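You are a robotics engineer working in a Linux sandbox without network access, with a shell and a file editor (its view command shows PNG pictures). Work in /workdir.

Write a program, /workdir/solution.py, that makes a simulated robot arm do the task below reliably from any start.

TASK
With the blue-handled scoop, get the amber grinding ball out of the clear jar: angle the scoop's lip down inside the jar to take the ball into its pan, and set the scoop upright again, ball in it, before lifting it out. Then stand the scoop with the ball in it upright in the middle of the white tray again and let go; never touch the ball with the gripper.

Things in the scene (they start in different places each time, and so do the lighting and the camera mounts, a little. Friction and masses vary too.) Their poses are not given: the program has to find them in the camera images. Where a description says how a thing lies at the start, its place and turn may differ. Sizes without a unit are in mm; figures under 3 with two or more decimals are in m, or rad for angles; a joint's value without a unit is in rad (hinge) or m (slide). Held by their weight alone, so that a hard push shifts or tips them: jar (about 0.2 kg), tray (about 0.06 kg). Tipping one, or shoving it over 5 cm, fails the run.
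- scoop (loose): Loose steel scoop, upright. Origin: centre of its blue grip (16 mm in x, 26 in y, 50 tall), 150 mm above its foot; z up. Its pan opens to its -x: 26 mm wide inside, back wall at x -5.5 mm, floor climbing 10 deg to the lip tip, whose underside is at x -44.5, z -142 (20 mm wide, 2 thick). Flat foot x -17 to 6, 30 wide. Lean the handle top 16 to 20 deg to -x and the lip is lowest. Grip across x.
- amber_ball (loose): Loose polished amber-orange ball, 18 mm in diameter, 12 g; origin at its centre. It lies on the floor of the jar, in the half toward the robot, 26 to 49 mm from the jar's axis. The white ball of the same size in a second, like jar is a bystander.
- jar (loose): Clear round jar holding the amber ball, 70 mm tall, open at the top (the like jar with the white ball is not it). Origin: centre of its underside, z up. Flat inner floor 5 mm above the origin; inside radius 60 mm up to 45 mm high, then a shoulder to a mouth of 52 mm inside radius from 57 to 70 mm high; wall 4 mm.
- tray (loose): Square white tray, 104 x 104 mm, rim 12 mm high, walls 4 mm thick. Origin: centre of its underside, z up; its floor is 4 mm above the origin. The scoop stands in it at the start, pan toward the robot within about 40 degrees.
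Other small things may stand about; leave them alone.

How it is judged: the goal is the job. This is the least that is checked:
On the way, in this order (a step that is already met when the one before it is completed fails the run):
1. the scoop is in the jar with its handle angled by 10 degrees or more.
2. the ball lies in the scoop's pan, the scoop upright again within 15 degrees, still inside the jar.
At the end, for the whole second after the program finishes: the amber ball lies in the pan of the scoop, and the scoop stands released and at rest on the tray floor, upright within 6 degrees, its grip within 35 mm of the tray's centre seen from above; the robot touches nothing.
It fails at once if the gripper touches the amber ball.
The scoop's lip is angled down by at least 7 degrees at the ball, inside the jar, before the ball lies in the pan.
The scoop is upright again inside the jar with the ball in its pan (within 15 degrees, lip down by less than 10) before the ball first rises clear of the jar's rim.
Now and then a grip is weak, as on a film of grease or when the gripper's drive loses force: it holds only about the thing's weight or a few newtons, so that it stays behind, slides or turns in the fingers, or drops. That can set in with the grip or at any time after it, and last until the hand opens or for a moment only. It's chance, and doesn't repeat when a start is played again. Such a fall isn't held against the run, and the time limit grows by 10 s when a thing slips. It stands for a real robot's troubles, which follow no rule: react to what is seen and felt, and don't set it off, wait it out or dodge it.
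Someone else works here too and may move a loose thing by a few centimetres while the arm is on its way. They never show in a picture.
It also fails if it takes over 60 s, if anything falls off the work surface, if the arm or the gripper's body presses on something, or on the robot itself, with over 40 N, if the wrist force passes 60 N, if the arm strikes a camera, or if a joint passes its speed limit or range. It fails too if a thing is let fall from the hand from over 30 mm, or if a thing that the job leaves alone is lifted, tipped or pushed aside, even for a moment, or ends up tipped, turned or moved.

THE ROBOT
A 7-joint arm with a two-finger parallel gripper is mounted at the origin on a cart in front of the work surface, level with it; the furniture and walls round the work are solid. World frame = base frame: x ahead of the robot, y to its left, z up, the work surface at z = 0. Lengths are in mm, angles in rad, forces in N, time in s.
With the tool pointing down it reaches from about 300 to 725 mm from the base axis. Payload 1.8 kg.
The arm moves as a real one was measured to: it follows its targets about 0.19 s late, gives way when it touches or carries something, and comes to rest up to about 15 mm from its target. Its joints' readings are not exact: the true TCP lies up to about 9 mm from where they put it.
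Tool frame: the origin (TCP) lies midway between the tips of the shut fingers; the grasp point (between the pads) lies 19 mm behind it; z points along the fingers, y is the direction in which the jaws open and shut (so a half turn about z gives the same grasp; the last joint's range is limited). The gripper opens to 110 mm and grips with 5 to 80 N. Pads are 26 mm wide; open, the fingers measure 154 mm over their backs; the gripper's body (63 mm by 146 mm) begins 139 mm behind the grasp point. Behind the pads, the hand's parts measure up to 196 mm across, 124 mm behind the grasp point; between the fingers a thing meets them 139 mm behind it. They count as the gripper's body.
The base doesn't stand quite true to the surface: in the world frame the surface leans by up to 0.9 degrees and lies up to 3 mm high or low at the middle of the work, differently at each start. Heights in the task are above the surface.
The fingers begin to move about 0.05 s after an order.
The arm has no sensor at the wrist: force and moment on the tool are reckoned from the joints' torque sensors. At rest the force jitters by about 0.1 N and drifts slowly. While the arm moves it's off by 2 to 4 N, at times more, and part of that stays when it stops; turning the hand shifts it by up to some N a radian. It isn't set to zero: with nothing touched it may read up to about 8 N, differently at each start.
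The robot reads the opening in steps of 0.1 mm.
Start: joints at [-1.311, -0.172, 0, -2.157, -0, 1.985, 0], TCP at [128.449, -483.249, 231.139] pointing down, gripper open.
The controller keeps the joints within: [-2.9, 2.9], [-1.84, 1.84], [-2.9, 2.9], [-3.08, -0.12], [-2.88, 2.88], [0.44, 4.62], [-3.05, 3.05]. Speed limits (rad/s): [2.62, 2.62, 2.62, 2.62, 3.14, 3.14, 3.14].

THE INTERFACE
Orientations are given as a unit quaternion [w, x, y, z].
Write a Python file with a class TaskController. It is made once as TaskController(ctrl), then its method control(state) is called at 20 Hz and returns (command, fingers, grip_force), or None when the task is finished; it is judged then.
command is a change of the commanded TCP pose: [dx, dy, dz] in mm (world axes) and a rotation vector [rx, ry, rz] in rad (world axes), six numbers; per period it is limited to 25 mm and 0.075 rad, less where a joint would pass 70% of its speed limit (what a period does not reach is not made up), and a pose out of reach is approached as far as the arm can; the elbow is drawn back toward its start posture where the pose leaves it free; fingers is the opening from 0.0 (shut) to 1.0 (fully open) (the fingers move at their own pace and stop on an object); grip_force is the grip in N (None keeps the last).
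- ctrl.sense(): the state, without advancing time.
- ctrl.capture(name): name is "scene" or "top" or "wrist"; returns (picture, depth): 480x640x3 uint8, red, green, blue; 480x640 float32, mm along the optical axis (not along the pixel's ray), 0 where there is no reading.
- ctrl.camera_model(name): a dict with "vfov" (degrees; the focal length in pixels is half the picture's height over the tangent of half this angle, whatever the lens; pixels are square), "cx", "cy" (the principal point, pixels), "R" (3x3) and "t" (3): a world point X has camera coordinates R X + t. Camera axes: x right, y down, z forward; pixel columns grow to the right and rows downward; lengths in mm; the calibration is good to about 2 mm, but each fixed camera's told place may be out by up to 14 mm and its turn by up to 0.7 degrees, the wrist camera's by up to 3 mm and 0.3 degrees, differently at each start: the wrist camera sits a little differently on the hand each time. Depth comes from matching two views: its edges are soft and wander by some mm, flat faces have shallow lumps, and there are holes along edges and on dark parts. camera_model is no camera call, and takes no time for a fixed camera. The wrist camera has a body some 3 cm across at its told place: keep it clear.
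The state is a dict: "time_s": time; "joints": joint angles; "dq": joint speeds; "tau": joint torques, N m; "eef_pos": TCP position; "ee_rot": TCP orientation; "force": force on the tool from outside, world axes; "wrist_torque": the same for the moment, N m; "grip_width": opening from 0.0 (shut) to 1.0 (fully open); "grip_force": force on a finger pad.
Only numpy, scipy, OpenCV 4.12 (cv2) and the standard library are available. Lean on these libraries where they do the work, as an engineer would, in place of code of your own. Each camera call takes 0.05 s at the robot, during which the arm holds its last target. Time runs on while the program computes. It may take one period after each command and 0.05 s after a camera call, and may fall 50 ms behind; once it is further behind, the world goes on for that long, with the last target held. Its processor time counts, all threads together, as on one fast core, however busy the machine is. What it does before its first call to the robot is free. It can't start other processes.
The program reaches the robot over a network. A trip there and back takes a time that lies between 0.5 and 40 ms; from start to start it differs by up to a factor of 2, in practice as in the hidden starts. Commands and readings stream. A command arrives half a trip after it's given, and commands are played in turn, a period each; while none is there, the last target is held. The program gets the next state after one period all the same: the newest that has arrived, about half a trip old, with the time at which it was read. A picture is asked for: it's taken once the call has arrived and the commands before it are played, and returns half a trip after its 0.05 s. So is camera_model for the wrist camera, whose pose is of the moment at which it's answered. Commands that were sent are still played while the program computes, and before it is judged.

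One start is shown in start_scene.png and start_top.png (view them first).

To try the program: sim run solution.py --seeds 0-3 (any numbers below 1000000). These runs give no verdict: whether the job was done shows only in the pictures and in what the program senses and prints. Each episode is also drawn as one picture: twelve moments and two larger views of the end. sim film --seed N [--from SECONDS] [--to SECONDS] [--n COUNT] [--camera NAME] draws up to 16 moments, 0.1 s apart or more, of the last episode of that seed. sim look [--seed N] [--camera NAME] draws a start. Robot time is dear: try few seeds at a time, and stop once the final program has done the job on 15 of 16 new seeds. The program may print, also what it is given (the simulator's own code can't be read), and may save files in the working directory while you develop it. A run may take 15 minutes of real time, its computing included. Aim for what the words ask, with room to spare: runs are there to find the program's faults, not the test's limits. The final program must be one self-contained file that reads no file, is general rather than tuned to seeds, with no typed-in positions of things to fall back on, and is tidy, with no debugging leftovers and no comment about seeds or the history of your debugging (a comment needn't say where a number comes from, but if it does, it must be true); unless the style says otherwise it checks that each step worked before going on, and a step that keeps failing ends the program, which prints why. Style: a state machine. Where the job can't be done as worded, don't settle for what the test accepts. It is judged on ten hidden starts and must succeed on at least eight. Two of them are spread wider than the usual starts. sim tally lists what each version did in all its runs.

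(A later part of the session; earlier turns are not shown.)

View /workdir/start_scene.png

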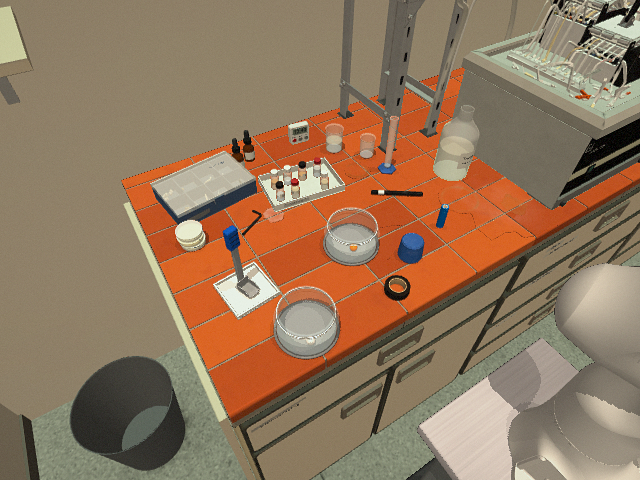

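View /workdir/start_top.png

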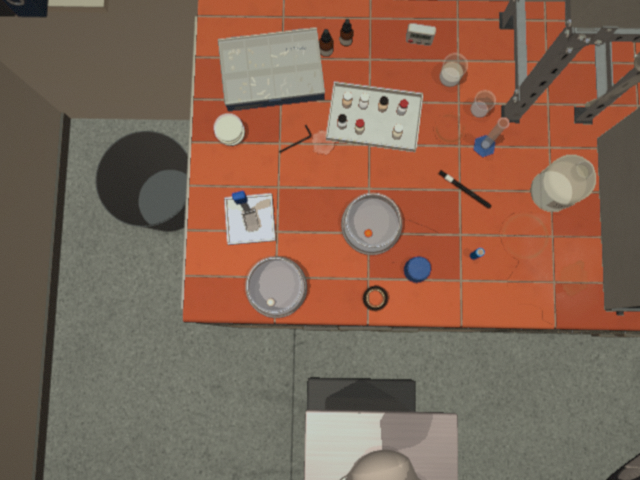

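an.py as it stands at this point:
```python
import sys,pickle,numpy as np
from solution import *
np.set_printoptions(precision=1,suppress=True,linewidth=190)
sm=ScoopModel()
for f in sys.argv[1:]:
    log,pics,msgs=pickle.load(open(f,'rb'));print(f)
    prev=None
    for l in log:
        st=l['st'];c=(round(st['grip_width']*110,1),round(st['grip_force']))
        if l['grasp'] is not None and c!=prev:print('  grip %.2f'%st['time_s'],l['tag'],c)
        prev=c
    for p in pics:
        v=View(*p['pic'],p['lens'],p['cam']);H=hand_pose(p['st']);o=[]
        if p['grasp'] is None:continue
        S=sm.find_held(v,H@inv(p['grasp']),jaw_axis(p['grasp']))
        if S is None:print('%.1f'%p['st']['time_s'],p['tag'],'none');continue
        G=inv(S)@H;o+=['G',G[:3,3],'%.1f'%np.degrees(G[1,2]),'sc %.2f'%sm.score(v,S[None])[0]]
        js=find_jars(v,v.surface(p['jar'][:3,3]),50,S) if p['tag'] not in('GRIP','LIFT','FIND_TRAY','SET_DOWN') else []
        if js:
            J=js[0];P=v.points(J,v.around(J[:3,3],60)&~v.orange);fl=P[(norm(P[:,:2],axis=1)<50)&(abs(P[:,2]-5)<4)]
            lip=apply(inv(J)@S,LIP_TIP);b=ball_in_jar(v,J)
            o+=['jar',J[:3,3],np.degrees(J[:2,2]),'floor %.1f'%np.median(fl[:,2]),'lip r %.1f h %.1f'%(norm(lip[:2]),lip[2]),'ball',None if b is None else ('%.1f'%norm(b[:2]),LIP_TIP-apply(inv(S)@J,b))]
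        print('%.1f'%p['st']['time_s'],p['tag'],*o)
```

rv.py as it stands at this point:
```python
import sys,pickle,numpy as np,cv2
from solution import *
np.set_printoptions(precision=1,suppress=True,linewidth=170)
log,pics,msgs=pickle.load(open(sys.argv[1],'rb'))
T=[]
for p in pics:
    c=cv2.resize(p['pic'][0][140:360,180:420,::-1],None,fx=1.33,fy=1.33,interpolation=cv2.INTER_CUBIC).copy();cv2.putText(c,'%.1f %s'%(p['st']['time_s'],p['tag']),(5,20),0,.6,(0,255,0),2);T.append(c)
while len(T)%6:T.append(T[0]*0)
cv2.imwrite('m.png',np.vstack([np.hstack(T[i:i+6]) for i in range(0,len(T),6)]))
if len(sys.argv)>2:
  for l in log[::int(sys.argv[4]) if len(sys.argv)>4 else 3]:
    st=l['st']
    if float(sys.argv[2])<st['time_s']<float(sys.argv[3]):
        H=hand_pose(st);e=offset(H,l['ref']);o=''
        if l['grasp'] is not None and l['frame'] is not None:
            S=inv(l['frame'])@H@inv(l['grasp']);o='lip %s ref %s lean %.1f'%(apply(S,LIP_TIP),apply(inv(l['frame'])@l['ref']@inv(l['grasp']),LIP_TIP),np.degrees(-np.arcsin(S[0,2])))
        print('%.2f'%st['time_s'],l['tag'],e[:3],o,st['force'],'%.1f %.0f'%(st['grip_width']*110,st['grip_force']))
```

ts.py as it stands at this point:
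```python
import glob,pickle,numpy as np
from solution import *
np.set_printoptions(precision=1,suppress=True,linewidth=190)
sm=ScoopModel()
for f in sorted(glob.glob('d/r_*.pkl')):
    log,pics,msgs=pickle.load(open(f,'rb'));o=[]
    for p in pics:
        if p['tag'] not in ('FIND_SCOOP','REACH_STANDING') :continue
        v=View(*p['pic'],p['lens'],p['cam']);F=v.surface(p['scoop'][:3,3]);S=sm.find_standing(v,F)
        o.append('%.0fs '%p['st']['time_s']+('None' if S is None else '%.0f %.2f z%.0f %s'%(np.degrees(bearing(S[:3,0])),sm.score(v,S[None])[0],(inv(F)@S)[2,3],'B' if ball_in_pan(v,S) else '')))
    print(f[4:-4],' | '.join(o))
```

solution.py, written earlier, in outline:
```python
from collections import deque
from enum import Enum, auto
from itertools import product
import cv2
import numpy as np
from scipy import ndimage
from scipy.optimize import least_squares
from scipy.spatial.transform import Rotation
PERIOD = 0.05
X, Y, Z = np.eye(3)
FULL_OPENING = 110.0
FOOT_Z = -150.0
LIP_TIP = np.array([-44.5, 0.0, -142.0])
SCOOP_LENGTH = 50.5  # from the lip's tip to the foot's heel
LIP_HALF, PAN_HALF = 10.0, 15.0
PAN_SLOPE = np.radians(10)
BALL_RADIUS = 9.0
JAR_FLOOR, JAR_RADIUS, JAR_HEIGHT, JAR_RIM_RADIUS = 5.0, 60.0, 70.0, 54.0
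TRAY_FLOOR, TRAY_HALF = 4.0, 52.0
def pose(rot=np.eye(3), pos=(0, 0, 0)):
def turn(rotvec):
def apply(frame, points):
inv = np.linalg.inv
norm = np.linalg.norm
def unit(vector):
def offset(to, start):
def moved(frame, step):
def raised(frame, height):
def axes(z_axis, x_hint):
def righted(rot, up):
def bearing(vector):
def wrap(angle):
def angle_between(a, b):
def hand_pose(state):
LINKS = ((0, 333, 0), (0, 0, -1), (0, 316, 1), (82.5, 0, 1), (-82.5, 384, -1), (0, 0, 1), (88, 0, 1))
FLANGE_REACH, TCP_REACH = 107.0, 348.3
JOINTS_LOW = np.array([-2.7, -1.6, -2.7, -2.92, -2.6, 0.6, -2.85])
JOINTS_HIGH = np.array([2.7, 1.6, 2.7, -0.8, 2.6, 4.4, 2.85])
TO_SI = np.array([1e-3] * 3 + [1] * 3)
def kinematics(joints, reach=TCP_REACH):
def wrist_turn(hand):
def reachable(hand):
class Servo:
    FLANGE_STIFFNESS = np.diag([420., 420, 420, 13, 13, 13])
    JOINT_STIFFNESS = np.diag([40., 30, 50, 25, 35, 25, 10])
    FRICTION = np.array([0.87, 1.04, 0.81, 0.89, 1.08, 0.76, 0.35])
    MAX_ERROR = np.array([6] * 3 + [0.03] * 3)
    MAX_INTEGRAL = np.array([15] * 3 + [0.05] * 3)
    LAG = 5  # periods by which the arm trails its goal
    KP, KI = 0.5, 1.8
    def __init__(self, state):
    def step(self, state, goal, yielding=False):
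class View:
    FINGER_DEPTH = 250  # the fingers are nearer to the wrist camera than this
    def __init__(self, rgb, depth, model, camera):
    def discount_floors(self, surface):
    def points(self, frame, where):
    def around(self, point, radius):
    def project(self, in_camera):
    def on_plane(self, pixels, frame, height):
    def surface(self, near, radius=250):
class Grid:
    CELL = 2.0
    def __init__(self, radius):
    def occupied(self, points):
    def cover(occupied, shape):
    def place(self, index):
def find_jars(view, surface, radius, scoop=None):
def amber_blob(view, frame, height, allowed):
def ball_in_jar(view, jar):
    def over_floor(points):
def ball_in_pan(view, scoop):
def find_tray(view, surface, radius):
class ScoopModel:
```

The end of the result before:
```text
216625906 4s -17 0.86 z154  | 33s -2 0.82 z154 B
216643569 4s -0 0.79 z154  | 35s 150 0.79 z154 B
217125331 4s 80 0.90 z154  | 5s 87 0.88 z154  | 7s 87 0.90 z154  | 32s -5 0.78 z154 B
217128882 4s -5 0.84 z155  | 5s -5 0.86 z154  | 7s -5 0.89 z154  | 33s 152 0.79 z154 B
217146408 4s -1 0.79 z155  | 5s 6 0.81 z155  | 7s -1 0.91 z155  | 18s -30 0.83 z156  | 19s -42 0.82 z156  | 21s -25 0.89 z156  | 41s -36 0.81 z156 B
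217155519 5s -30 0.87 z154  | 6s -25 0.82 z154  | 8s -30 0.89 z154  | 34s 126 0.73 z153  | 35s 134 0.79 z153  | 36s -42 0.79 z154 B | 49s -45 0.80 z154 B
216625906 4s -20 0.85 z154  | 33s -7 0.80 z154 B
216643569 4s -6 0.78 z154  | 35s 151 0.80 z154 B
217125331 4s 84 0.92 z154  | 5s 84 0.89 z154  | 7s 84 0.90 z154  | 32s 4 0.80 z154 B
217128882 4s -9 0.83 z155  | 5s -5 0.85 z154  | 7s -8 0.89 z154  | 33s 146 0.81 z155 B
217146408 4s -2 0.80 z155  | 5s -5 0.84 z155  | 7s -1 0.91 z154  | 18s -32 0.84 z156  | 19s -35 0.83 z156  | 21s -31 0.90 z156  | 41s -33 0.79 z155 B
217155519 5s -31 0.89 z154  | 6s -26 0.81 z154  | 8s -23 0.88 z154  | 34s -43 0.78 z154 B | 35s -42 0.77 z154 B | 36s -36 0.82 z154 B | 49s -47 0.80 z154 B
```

```bash
cd /workdir; export OMP_NUM_THREADS=1 OPENBLAS_NUM_THREADS=1; cat > inj.sh <<'E'
# seed state delay
cd /workdir; f=dev_$1_$2.py
cat solution.py rec_tail.py > $f; cat >> $f <<F
def _inject(s,out):
    t=s.sensed['time_s']
    if not hasattr(s,'t0') and s.state.name=='$2': s.t0=t
    if hasattr(s,'t0') and $3<t-s.t0<$3+${4:-0.45}: return out[0],21/110,out[2]
    return out
TaskController.inject=_inject
F
sim run $f --seeds $1; rm $f
E
bash inj.sh 7 ANGLE_LIP 2.2; bash inj.sh 8 FIND_BALL 1.7
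```

```text
seed 7: ran (33.98 s, 0.28 s of it while the program computed)
  peaks (forces smoothed over 0.04 s; joint_speed as a share of its limit): {'wrist_N': 4.23, 'joint_speed': 0.39}
  printed:
    0.0 SURVEY | 3.6 FIND_SCOOP | 4.2 REACH_STANDING | 8.2 GRIP | 9.2 LIFT | 10.1 FIND_BALL | 12.9 ENTER_JAR | 14.9 ANGLE_LIP | 16.6 [R 533 ball r 22 dir 153 side -0.0 start 6.9 end 57.1] | 17.9 SWEEP | 21.2 SET_UPRIGHT | 23.6 CENTRE_IN_JAR | 24.8 FIND_TRAY | 28.3 SET_DOWN | 30.8 RELEASE | 31.9 FIND_SCOOP | 32.6 DONE
    d/r_217342077.pkl
seed 7 drawn, picture: /workdir/pics/film_11_7.png
1 run
seed 8: ran (42.92 s, 0.47 s of it while the program computed)
  peaks (forces smoothed over 0.04 s; joint_speed as a share of its limit): {'wrist_N': 3.03, 'joint_speed': 0.42}
  printed:
    0.0 SURVEY | 4.2 FIND_SCOOP | 4.9 REACH_STANDING | 8.9 GRIP | 10.0 LIFT | 10.9 FIND_BALL | 13.3 the scoop has left the hand | 13.3 RELEASE | 14.4 FIND_SCOOP | 15.0 REACH_STANDING | 20.8 GRIP | 21.8 LIFT | 22.6 CENTRE_IN_JAR | 23.8 ANGLE_LIP | 26.5 [R 520 ball r 52 dir -134 side -0.0 start 12.0 end 57.1] | 28.1 SWEEP | 31.1 SET_UPRIGHT | 33.5 CENTRE_IN_JAR | 34.7 FIND_TRAY | 37.5 SET_DOWN | 39.7 RELEASE | 40.8 FIND_SCOOP | 41.5 DONE
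    d/r_217471487.pkl
seed 8 drawn, picture: /workdir/pics/film_12_8.png
1 run
```

```bash
cd /workdir; export OMP_NUM_THREADS=1; python3 an.py d/r_217342077.pkl | head -30;  python3 rv.py d/r_217471487.pkl; bash inj.sh 9 ANGLE_LIP 1.3 0.7; bash inj.sh 10 FIND_BALL 1.3 
```

View /workdir/m.png

```text
d/r_217342077.pkl
  grip 13.43 ENTER_JAR (14.9, 21)
  grip 13.48 ENTER_JAR (15.5, 9)
  grip 13.53 ENTER_JAR (13.5, 76)
  grip 13.58 ENTER_JAR (13.0, 80)
  grip 17.23 ANGLE_LIP (13.8, 42)
  grip 17.27 ANGLE_LIP (18.4, 0)
  grip 17.32 ANGLE_LIP (20.1, 0)
  grip 17.38 ANGLE_LIP (20.7, 0)
  grip 17.43 ANGLE_LIP (20.9, 0)
  grip 17.48 ANGLE_LIP (21.0, 0)
  grip 17.68 ANGLE_LIP (20.5, 0)
  grip 17.73 ANGLE_LIP (12.9, 80)
  grip 17.77 ANGLE_LIP (12.8, 80)
9.2 GRIP G [  1.1   1.3 -25.8] -0.5 sc 0.85
10.1 LIFT G [  1.1   1.2 -25.8] -0.3 sc 0.85
10.9 FIND_BALL G [  1.1   1.2 -25.9] -0.2 sc 0.84 jar [503.5 158.4   6.8] [-0.9  0.7] floor 5.4 lip r 160.3 h 102.2 ball ('23.8', array([167.7,  32.2,  88.6]))
12.9 FIND_BALL G [  1.1   1.  -25.9] -0.4 sc 0.86 jar [507.1 160.8   5.9] [-1.4  0.5] floor 5.4 lip r 72.2 h 107.5 ball ('22.7', array([-32.5, -45.5,  94. ]))
14.1 ENTER_JAR G [  1.2   1.3 -20.4] -0.1 sc 0.84 jar [508.7 163.8   7.6] [-1.7  0.4] floor 5.4 lip r 23.6 h 94.2 ball ('23.5', array([ 0.3, -6.1, 80.2]))
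16.6 ANGLE_LIP G [  1.2   1.3 -20.5] -0.0 sc 0.84 jar [504.5 170.6   7.8] [-1.5 -0.1] floor 5.4 lip r 8.4 h 29.1 ball ('21.9', array([21.1, -6.4,  8.8]))
19.7 SWEEP G [  1.2   2.6 -14.8] -0.1 sc 0.84 jar [503.3 171.7   8.1] [-1.5 -0.2] floor 5.6 lip r 35.9 h 5.5 ball ('40.6', array([ 1.9, -2. , -9.6]))
21.2 SWEEP G [  1.3   2.6 -14.8] -0.0 sc 0.72 jar [502.  171.9   8.5] [-1.5 -0.1] floor 5.5 lip r 56.1 h 5.4 ball ('50.8', array([-7.8, -0.6, -6.5]))
24.8 CENTRE_IN_JAR G [  1.3   2.7 -14.8] 0.2 sc 0.77 jar [502.5 166.    6.6] [-1.5  0.3] floor 5.5 lip r 25.7 h 38.4 ball ('0.9', array([-26.4,   4. ,  24.4]))
25.8 FIND_TRAY G [  1.3   2.8 -14.8] 0.3 sc 0.78
27.6 FIND_TRAY G [  1.3   2.6 -14.6] 0.3 sc 0.77
29.7 SET_DOWN G [  1.2   2.5 -14.8] 0.4 sc 0.77
seed 9: ran (59.98 s, 1.18 s of it while the program computed)
  peaks (forces smoothed over 0.04 s; joint_speed as a share of its limit): {'wrist_N': 2.61, 'joint_speed': 0.47}
  printed:
    0.0 SURVEY | 4.1 FIND_SCOOP | 4.7 the scoop doesn't show | 4.7 FIND_SCOOP | 6.2 REACH_STANDING | 7.8 the scoop is not where it was | 7.8 FIND_SCOOP | 8.5 REACH_FALLEN | 12.2 GRIP | 13.0 the hand didn't close on the grip | 13.0 RELEASE | 14.4 FIND_SCOOP | 16.6 REACH_STANDING | 19.5 GRIP | 20.7 LIFT | 21.5 FIND_BALL | 25.3 ENTER_JAR | 27.4 ANGLE_LIP | 29.1 the grip is poor: slipped 0 mm, pads press 0 N | 29.1 CENTRE_IN_JAR | 31.0 SET_DOWN | 32.8 RELEASE | 33.9 FIND_SCOOP | 34.5 REACH_STANDING | 37.4 GRIP | 38.4 the pads hardly press | 38.6 GRIP | 39.5 LIFT | 40.3 CENTRE_IN_JAR | 41.1 ANGLE_LIP | 42.8 [R 598 ball r 39 dir 22 side 0.0 start 12.0 end 57.1] | 44.4 SWEEP | 47.3 SET_UPRIGHT | 49.7 CENTRE_IN_JAR | 51.0 FIND_TRAY | 54.3 SET_DOWN | 56.9 RELEASE | 58.1 FIND_SCOOP | 58.5 DONE
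    d/r_217650735.pkl
seed 9 drawn, picture: /workdir/pics/film_13_9.png
1 run
seed 10: ran (45.19 s, 0.48 s of it while the program computed)
  peaks (forces smoothed over 0.04 s; joint_speed as a share of its limit): {'wrist_N': 3.06, 'joint_speed': 0.38}
  printed:
    0.0 SURVEY | 3.2 FIND_SCOOP | 3.9 REACH_STANDING | 6.9 GRIP | 8.0 the pads hardly press | 8.2 GRIP | 9.0 LIFT | 9.9 FIND_BALL | 11.8 the scoop has left the hand | 11.8 RELEASE | 12.9 FIND_SCOOP | 13.6 REACH_STANDING | 16.6 GRIP | 17.5 LIFT | 18.3 FIND_BALL | 23.9 ENTER_JAR | 25.8 ANGLE_LIP | 27.6 [R 540 ball r 23 dir -26 side -0.0 start 8.1 end 57.1] | 29.1 SWEEP | 32.1 SET_UPRIGHT | 34.5 CENTRE_IN_JAR | 35.7 FIND_TRAY | 39.6 SET_DOWN | 42.1 RELEASE | 43.4 FIND_SCOOP | 43.8 DONE
    d/r_217758462.pkl
seed 10 drawn, picture: /workdir/pics/film_14_10.png
1 run
```

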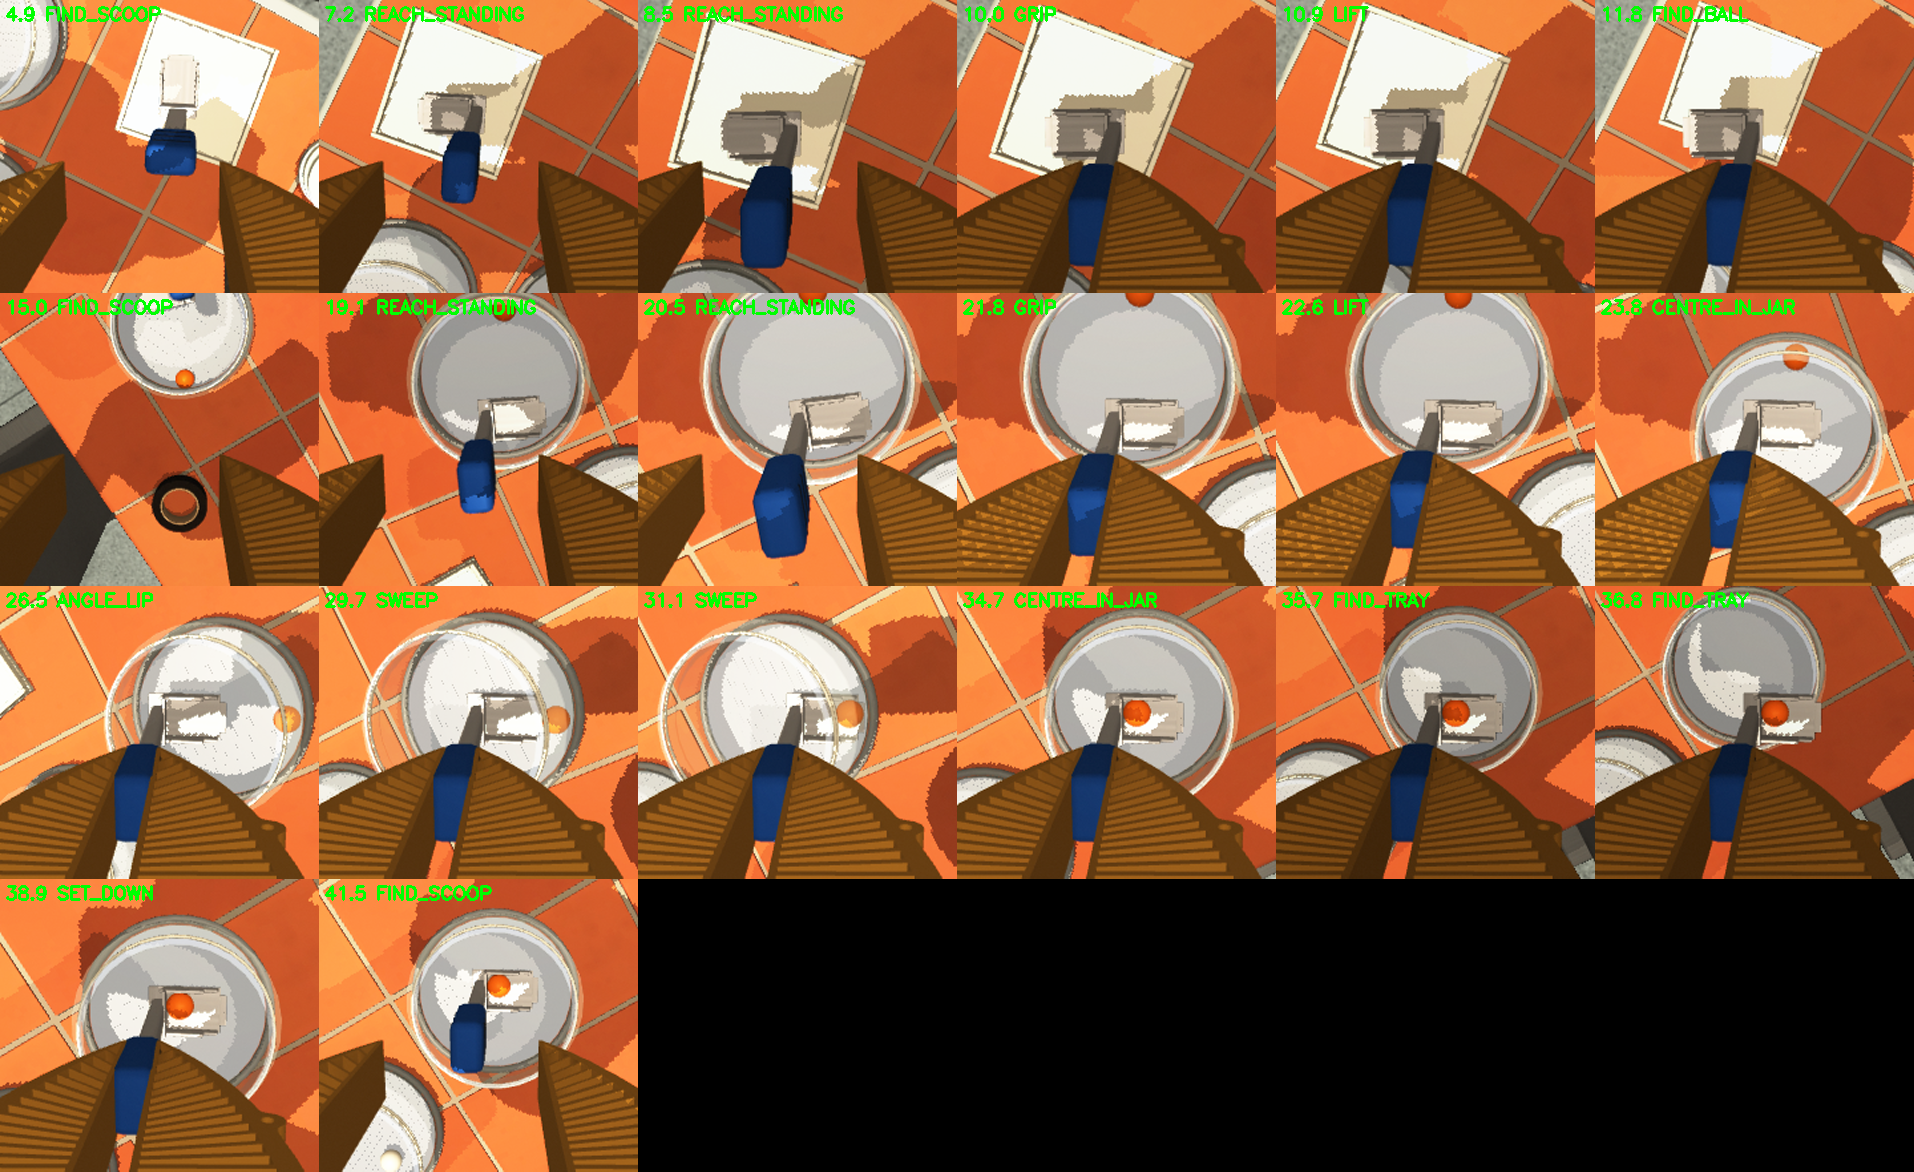

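```bash
cd /workdir; export OMP_NUM_THREADS=1; python3 ts.py | tail -4; python3 rv.py d/r_217650735.pkl
```

View /workdir/m.png

```text
217342077 4s -91 0.88 z154  | 6s -90 0.84 z154  | 8s -85 0.90 z154  | 33s -19 0.77 z154 B
217471487 5s -62 0.89 z155  | 7s -64 0.84 z154  | 9s -61 0.90 z154  | 15s -23 0.67 z156  | 19s -27 0.88 z156  | 20s -22 0.89 z155  | 41s 57 0.82 z155 B
217650735 5s None | 6s -7 0.68 z154  | 8s None | 8s None | 17s -20 0.72 z154  | 18s -17 0.74 z154  | 19s -18 0.85 z154  | 35s -124 0.89 z155  | 36s -114 0.87 z155  | 37s -117 0.91 z155  | 59s -135 0.78 z154 B
217758462 4s -31 0.83 z154  | 5s -30 0.87 z154  | 7s -29 0.90 z154  | 14s -24 0.68 z155  | 15s -23 0.88 z154  | 16s -24 0.89 z154  | 44s 163 0.81 z154 B
```

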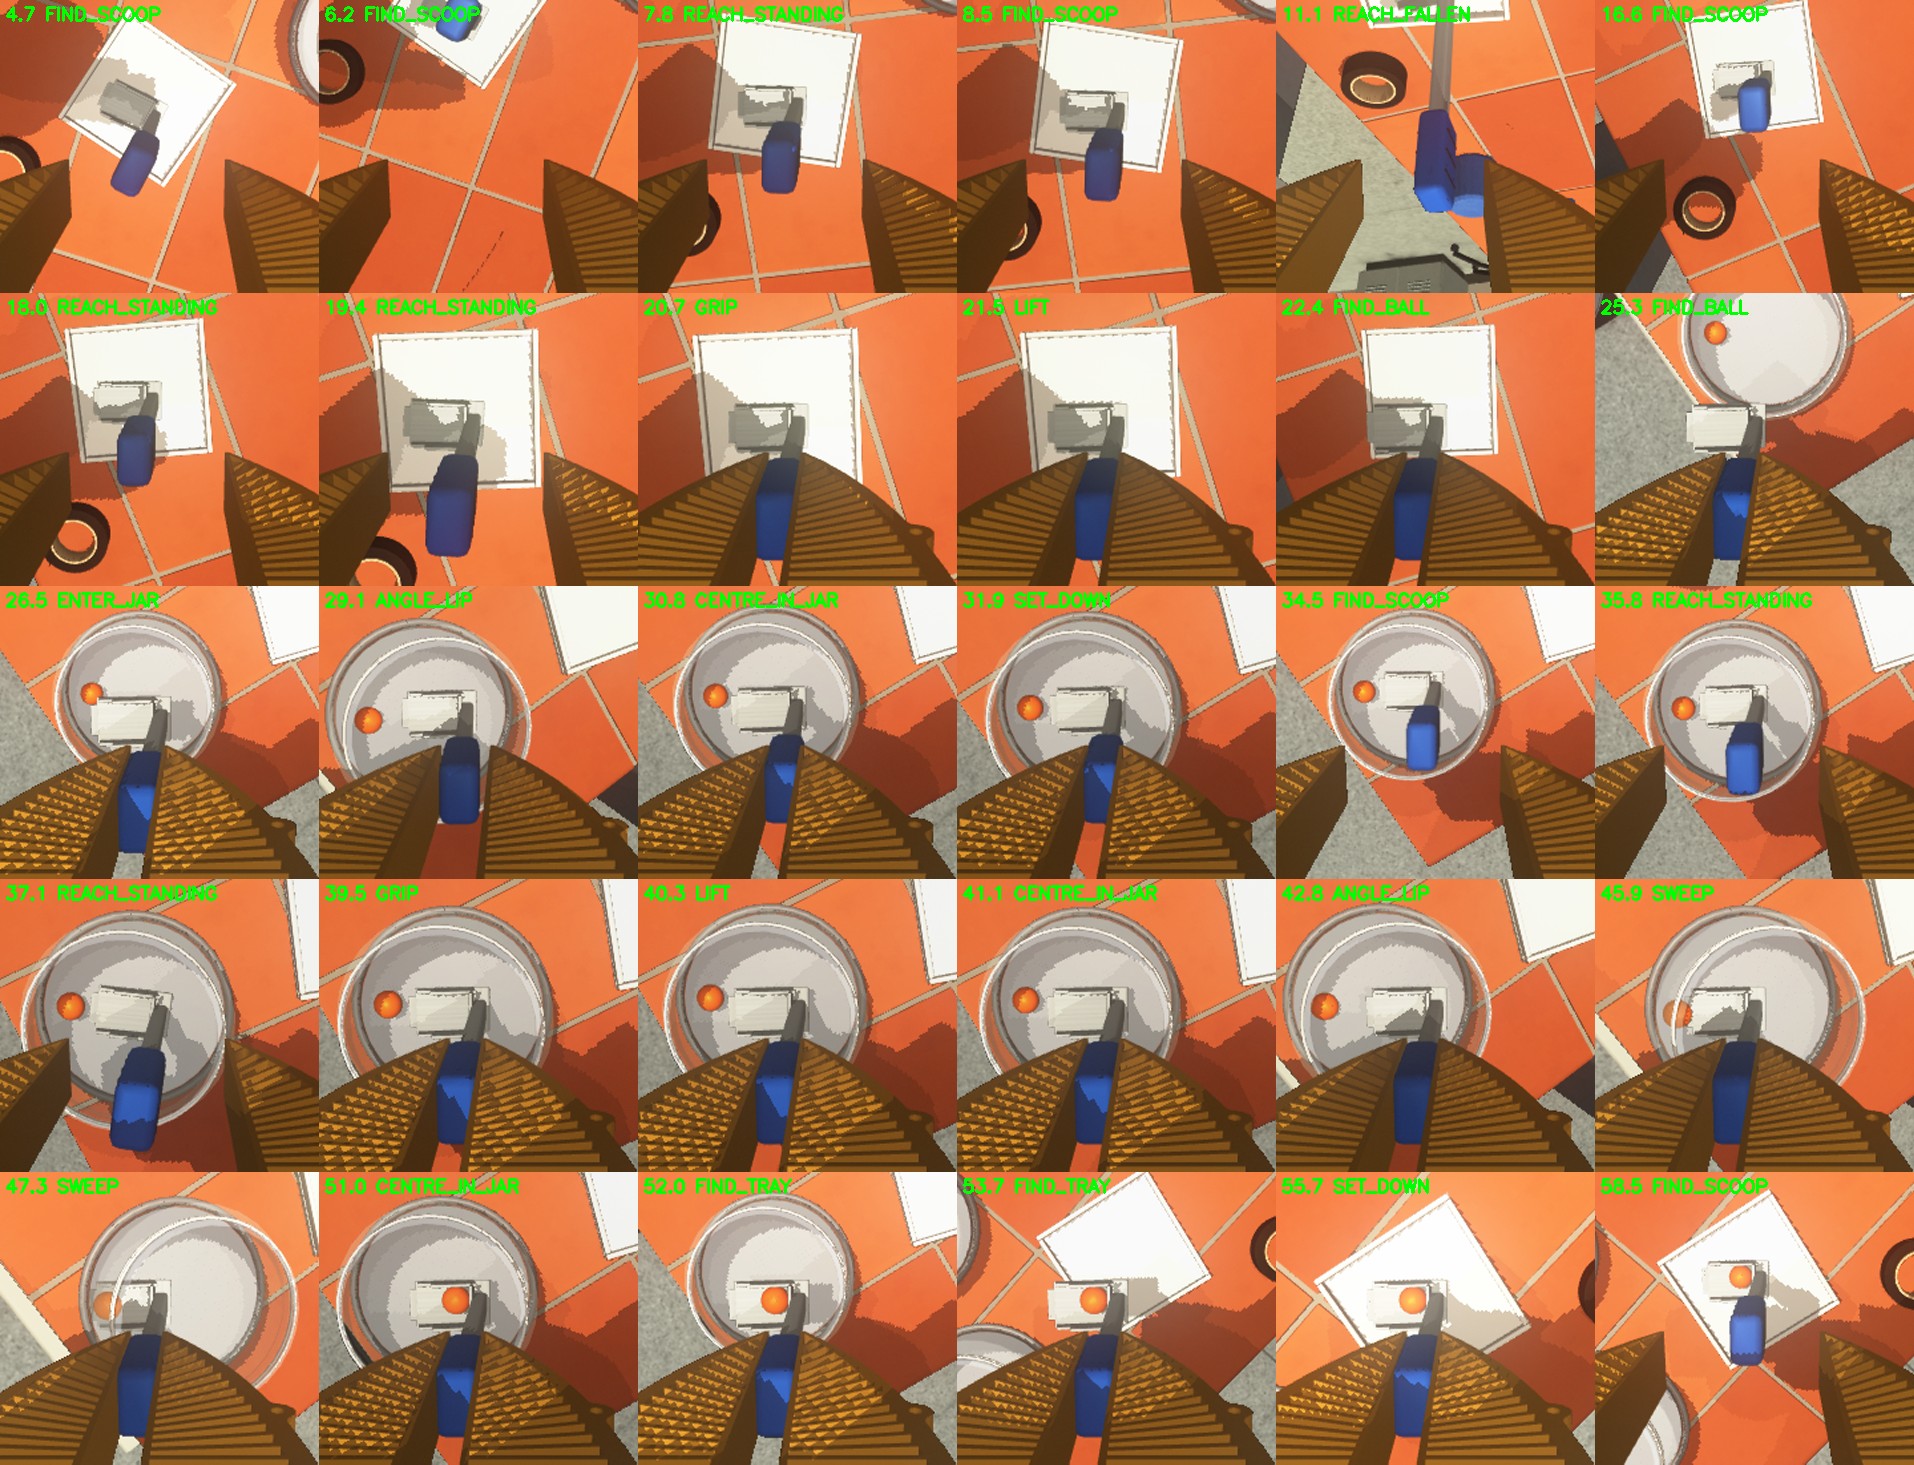

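```bash
cd /workdir; export OMP_NUM_THREADS=1; cat > col.py <<'E'
import glob,pickle,numpy as np
from solution import *
np.set_printoptions(precision=0,suppress=True,linewidth=190)
sm=ScoopModel()
q=lambda a:'%s'%np.percentile(a,[2,50,98],axis=0).T.astype(int).tolist() if len(a) else '-'
for f in sorted(glob.glob('d/r_*.pkl')):
    log,pics,msgs=pickle.load(open(f,'rb'));B=[];St=[];Ba=[];Tb=[];Fl=[]
    for p in pics:
        v=View(*p['pic'],p['lens'],p['cam']);hsv=cv2.cvtColor(p['pic'][0],cv2.COLOR_RGB2HSV)[v.valid].astype(int)
        if p['tag'] in('FIND_SCOOP','REACH_STANDING') and p['st']['time_s']<9:
            F=v.surface(p['scoop'][:3,3]);P=v.points(F,v.valid);r=norm(P[:,:2],axis=1)
            k=(r<30)&(abs(P[:,2]-179)<2.5);B.append(hsv[k]);St.append(hsv[(r<35)&(P[:,2]>8)&(P[:,2]<100)]);Tb.append(hsv[(r<150)&(abs(P[:,2])<1.2)])
        if p['tag']=='SWEEP':
            b=ball_in_jar(v,p['jar'])
            if b is not None:Ba.append(hsv[v.around(apply(p['jar'],b),5.5)[v.valid]])
        if p['tag']=='ANGLE_LIP':
            P=v.points(p['jar'],v.valid);Fl.append(hsv[(norm(P[:,:2],axis=1)<45)&(abs(P[:,2]-5)<3)])
    print(f[4:-4],*[n+q(np.vstack(x)) for n,x in (('grip',B),('steel',St),('ball',Ba),('table',Tb),('floor',Fl)) if x])
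E
python3 col.py
```

```text
216625906 grip[[108, 109, 112], [150, 182, 190], [107, 189, 206]] steel[[16, 19, 25], [34, 62, 76], [90, 136, 248]] ball[[12, 13, 20], [124, 179, 183], [190, 232, 254]] table[[7, 8, 15], [103, 200, 207], [114, 209, 234]] floor[[20, 23, 24], [26, 30, 47], [181, 236, 236]]
216643569 grip[[106, 108, 110], [154, 181, 212], [129, 236, 246]] steel[[16, 21, 45], [2, 17, 47], [78, 246, 255]] ball[[11, 13, 17], [186, 207, 212], [177, 236, 237]] table[[8, 10, 18], [78, 189, 200], [124, 244, 252]] floor[[18, 26, 30], [22, 27, 42], [108, 135, 215]]
217125331 grip[[112, 113, 116], [129, 148, 160], [108, 137, 147]] steel[[7, 10, 21], [7, 37, 59], [89, 150, 251]] ball[[11, 14, 15], [156, 161, 195], [210, 241, 247]] table[[7, 11, 17], [78, 185, 200], [153, 249, 253]] floor[[0, 10, 18], [4, 7, 13], [169, 173, 223]]
217128882 grip[[109, 110, 110], [203, 212, 218], [97, 144, 180]] steel[[8, 11, 80], [1, 28, 37], [77, 160, 249]] ball[[12, 13, 15], [87, 179, 187], [179, 217, 236]] table[[8, 11, 20], [66, 188, 200], [154, 245, 249]] floor[[12, 43, 60], [3, 7, 74], [144, 157, 200]]
217146408 grip[[17, 109, 109], [199, 205, 211], [71, 76, 83]] steel[[11, 14, 24], [34, 39, 51], [75, 89, 128]] ball[[10, 13, 16], [123, 161, 242], [169, 211, 242]] table[[7, 8, 19], [76, 195, 201], [82, 213, 238]] floor[[23, 26, 34], [7, 21, 24], [183, 190, 249]]
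217155519 grip[[17, 109, 109], [194, 206, 213], [68, 127, 147]] steel[[10, 13, 100], [1, 46, 55], [61, 168, 254]] ball[[12, 17, 26], [102, 174, 233], [200, 254, 254]] table[[8, 11, 19], [85, 190, 205], [159, 248, 253]] floor[[20, 24, 34], [8, 10, 14], [178, 243, 246]]
217342077 grip[[109, 110, 110], [203, 208, 216], [75, 105, 110]] steel[[18, 22, 27], [30, 37, 43], [58, 94, 174]] ball[[9, 12, 16], [71, 159, 245], [148, 201, 234]] table[[7, 9, 19], [68, 192, 204], [99, 239, 254]] floor[[26, 34, 40], [7, 11, 14], [146, 183, 231]]
217471487 grip[[16, 108, 109], [199, 207, 215], [64, 88, 144]] steel[[14, 17, 90], [1, 53, 83], [74, 136, 254]] ball[[11, 13, 20], [173, 178, 200], [210, 236, 253]] table[[7, 10, 17], [100, 200, 209], [129, 240, 253]] floor[[18, 21, 30], [6, 10, 13], [171, 243, 250]]
217650735 grip[[110, 121, 133], [65, 93, 139], [94, 118, 223]] steel[[14, 22, 38], [3, 36, 48], [102, 163, 249]] ball[[8, 12, 26], [11, 160, 206], [182, 221, 246]] table[[8, 9, 16], [82, 185, 198], [133, 237, 251]] floor[[14, 18, 22], [18, 22, 28], [156, 216, 222]]
217758462 grip[[107, 108, 109], [199, 208, 213], [89, 105, 198]] steel[[16, 19, 23], [22, 38, 66], [79, 116, 251]] ball[[11, 16, 22], [161, 183, 202], [211, 252, 254]] table[[7, 9, 19], [89, 201, 206], [111, 224, 237]] floor[[22, 25, 30], [17, 21, 36], [182, 243, 245]]
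```

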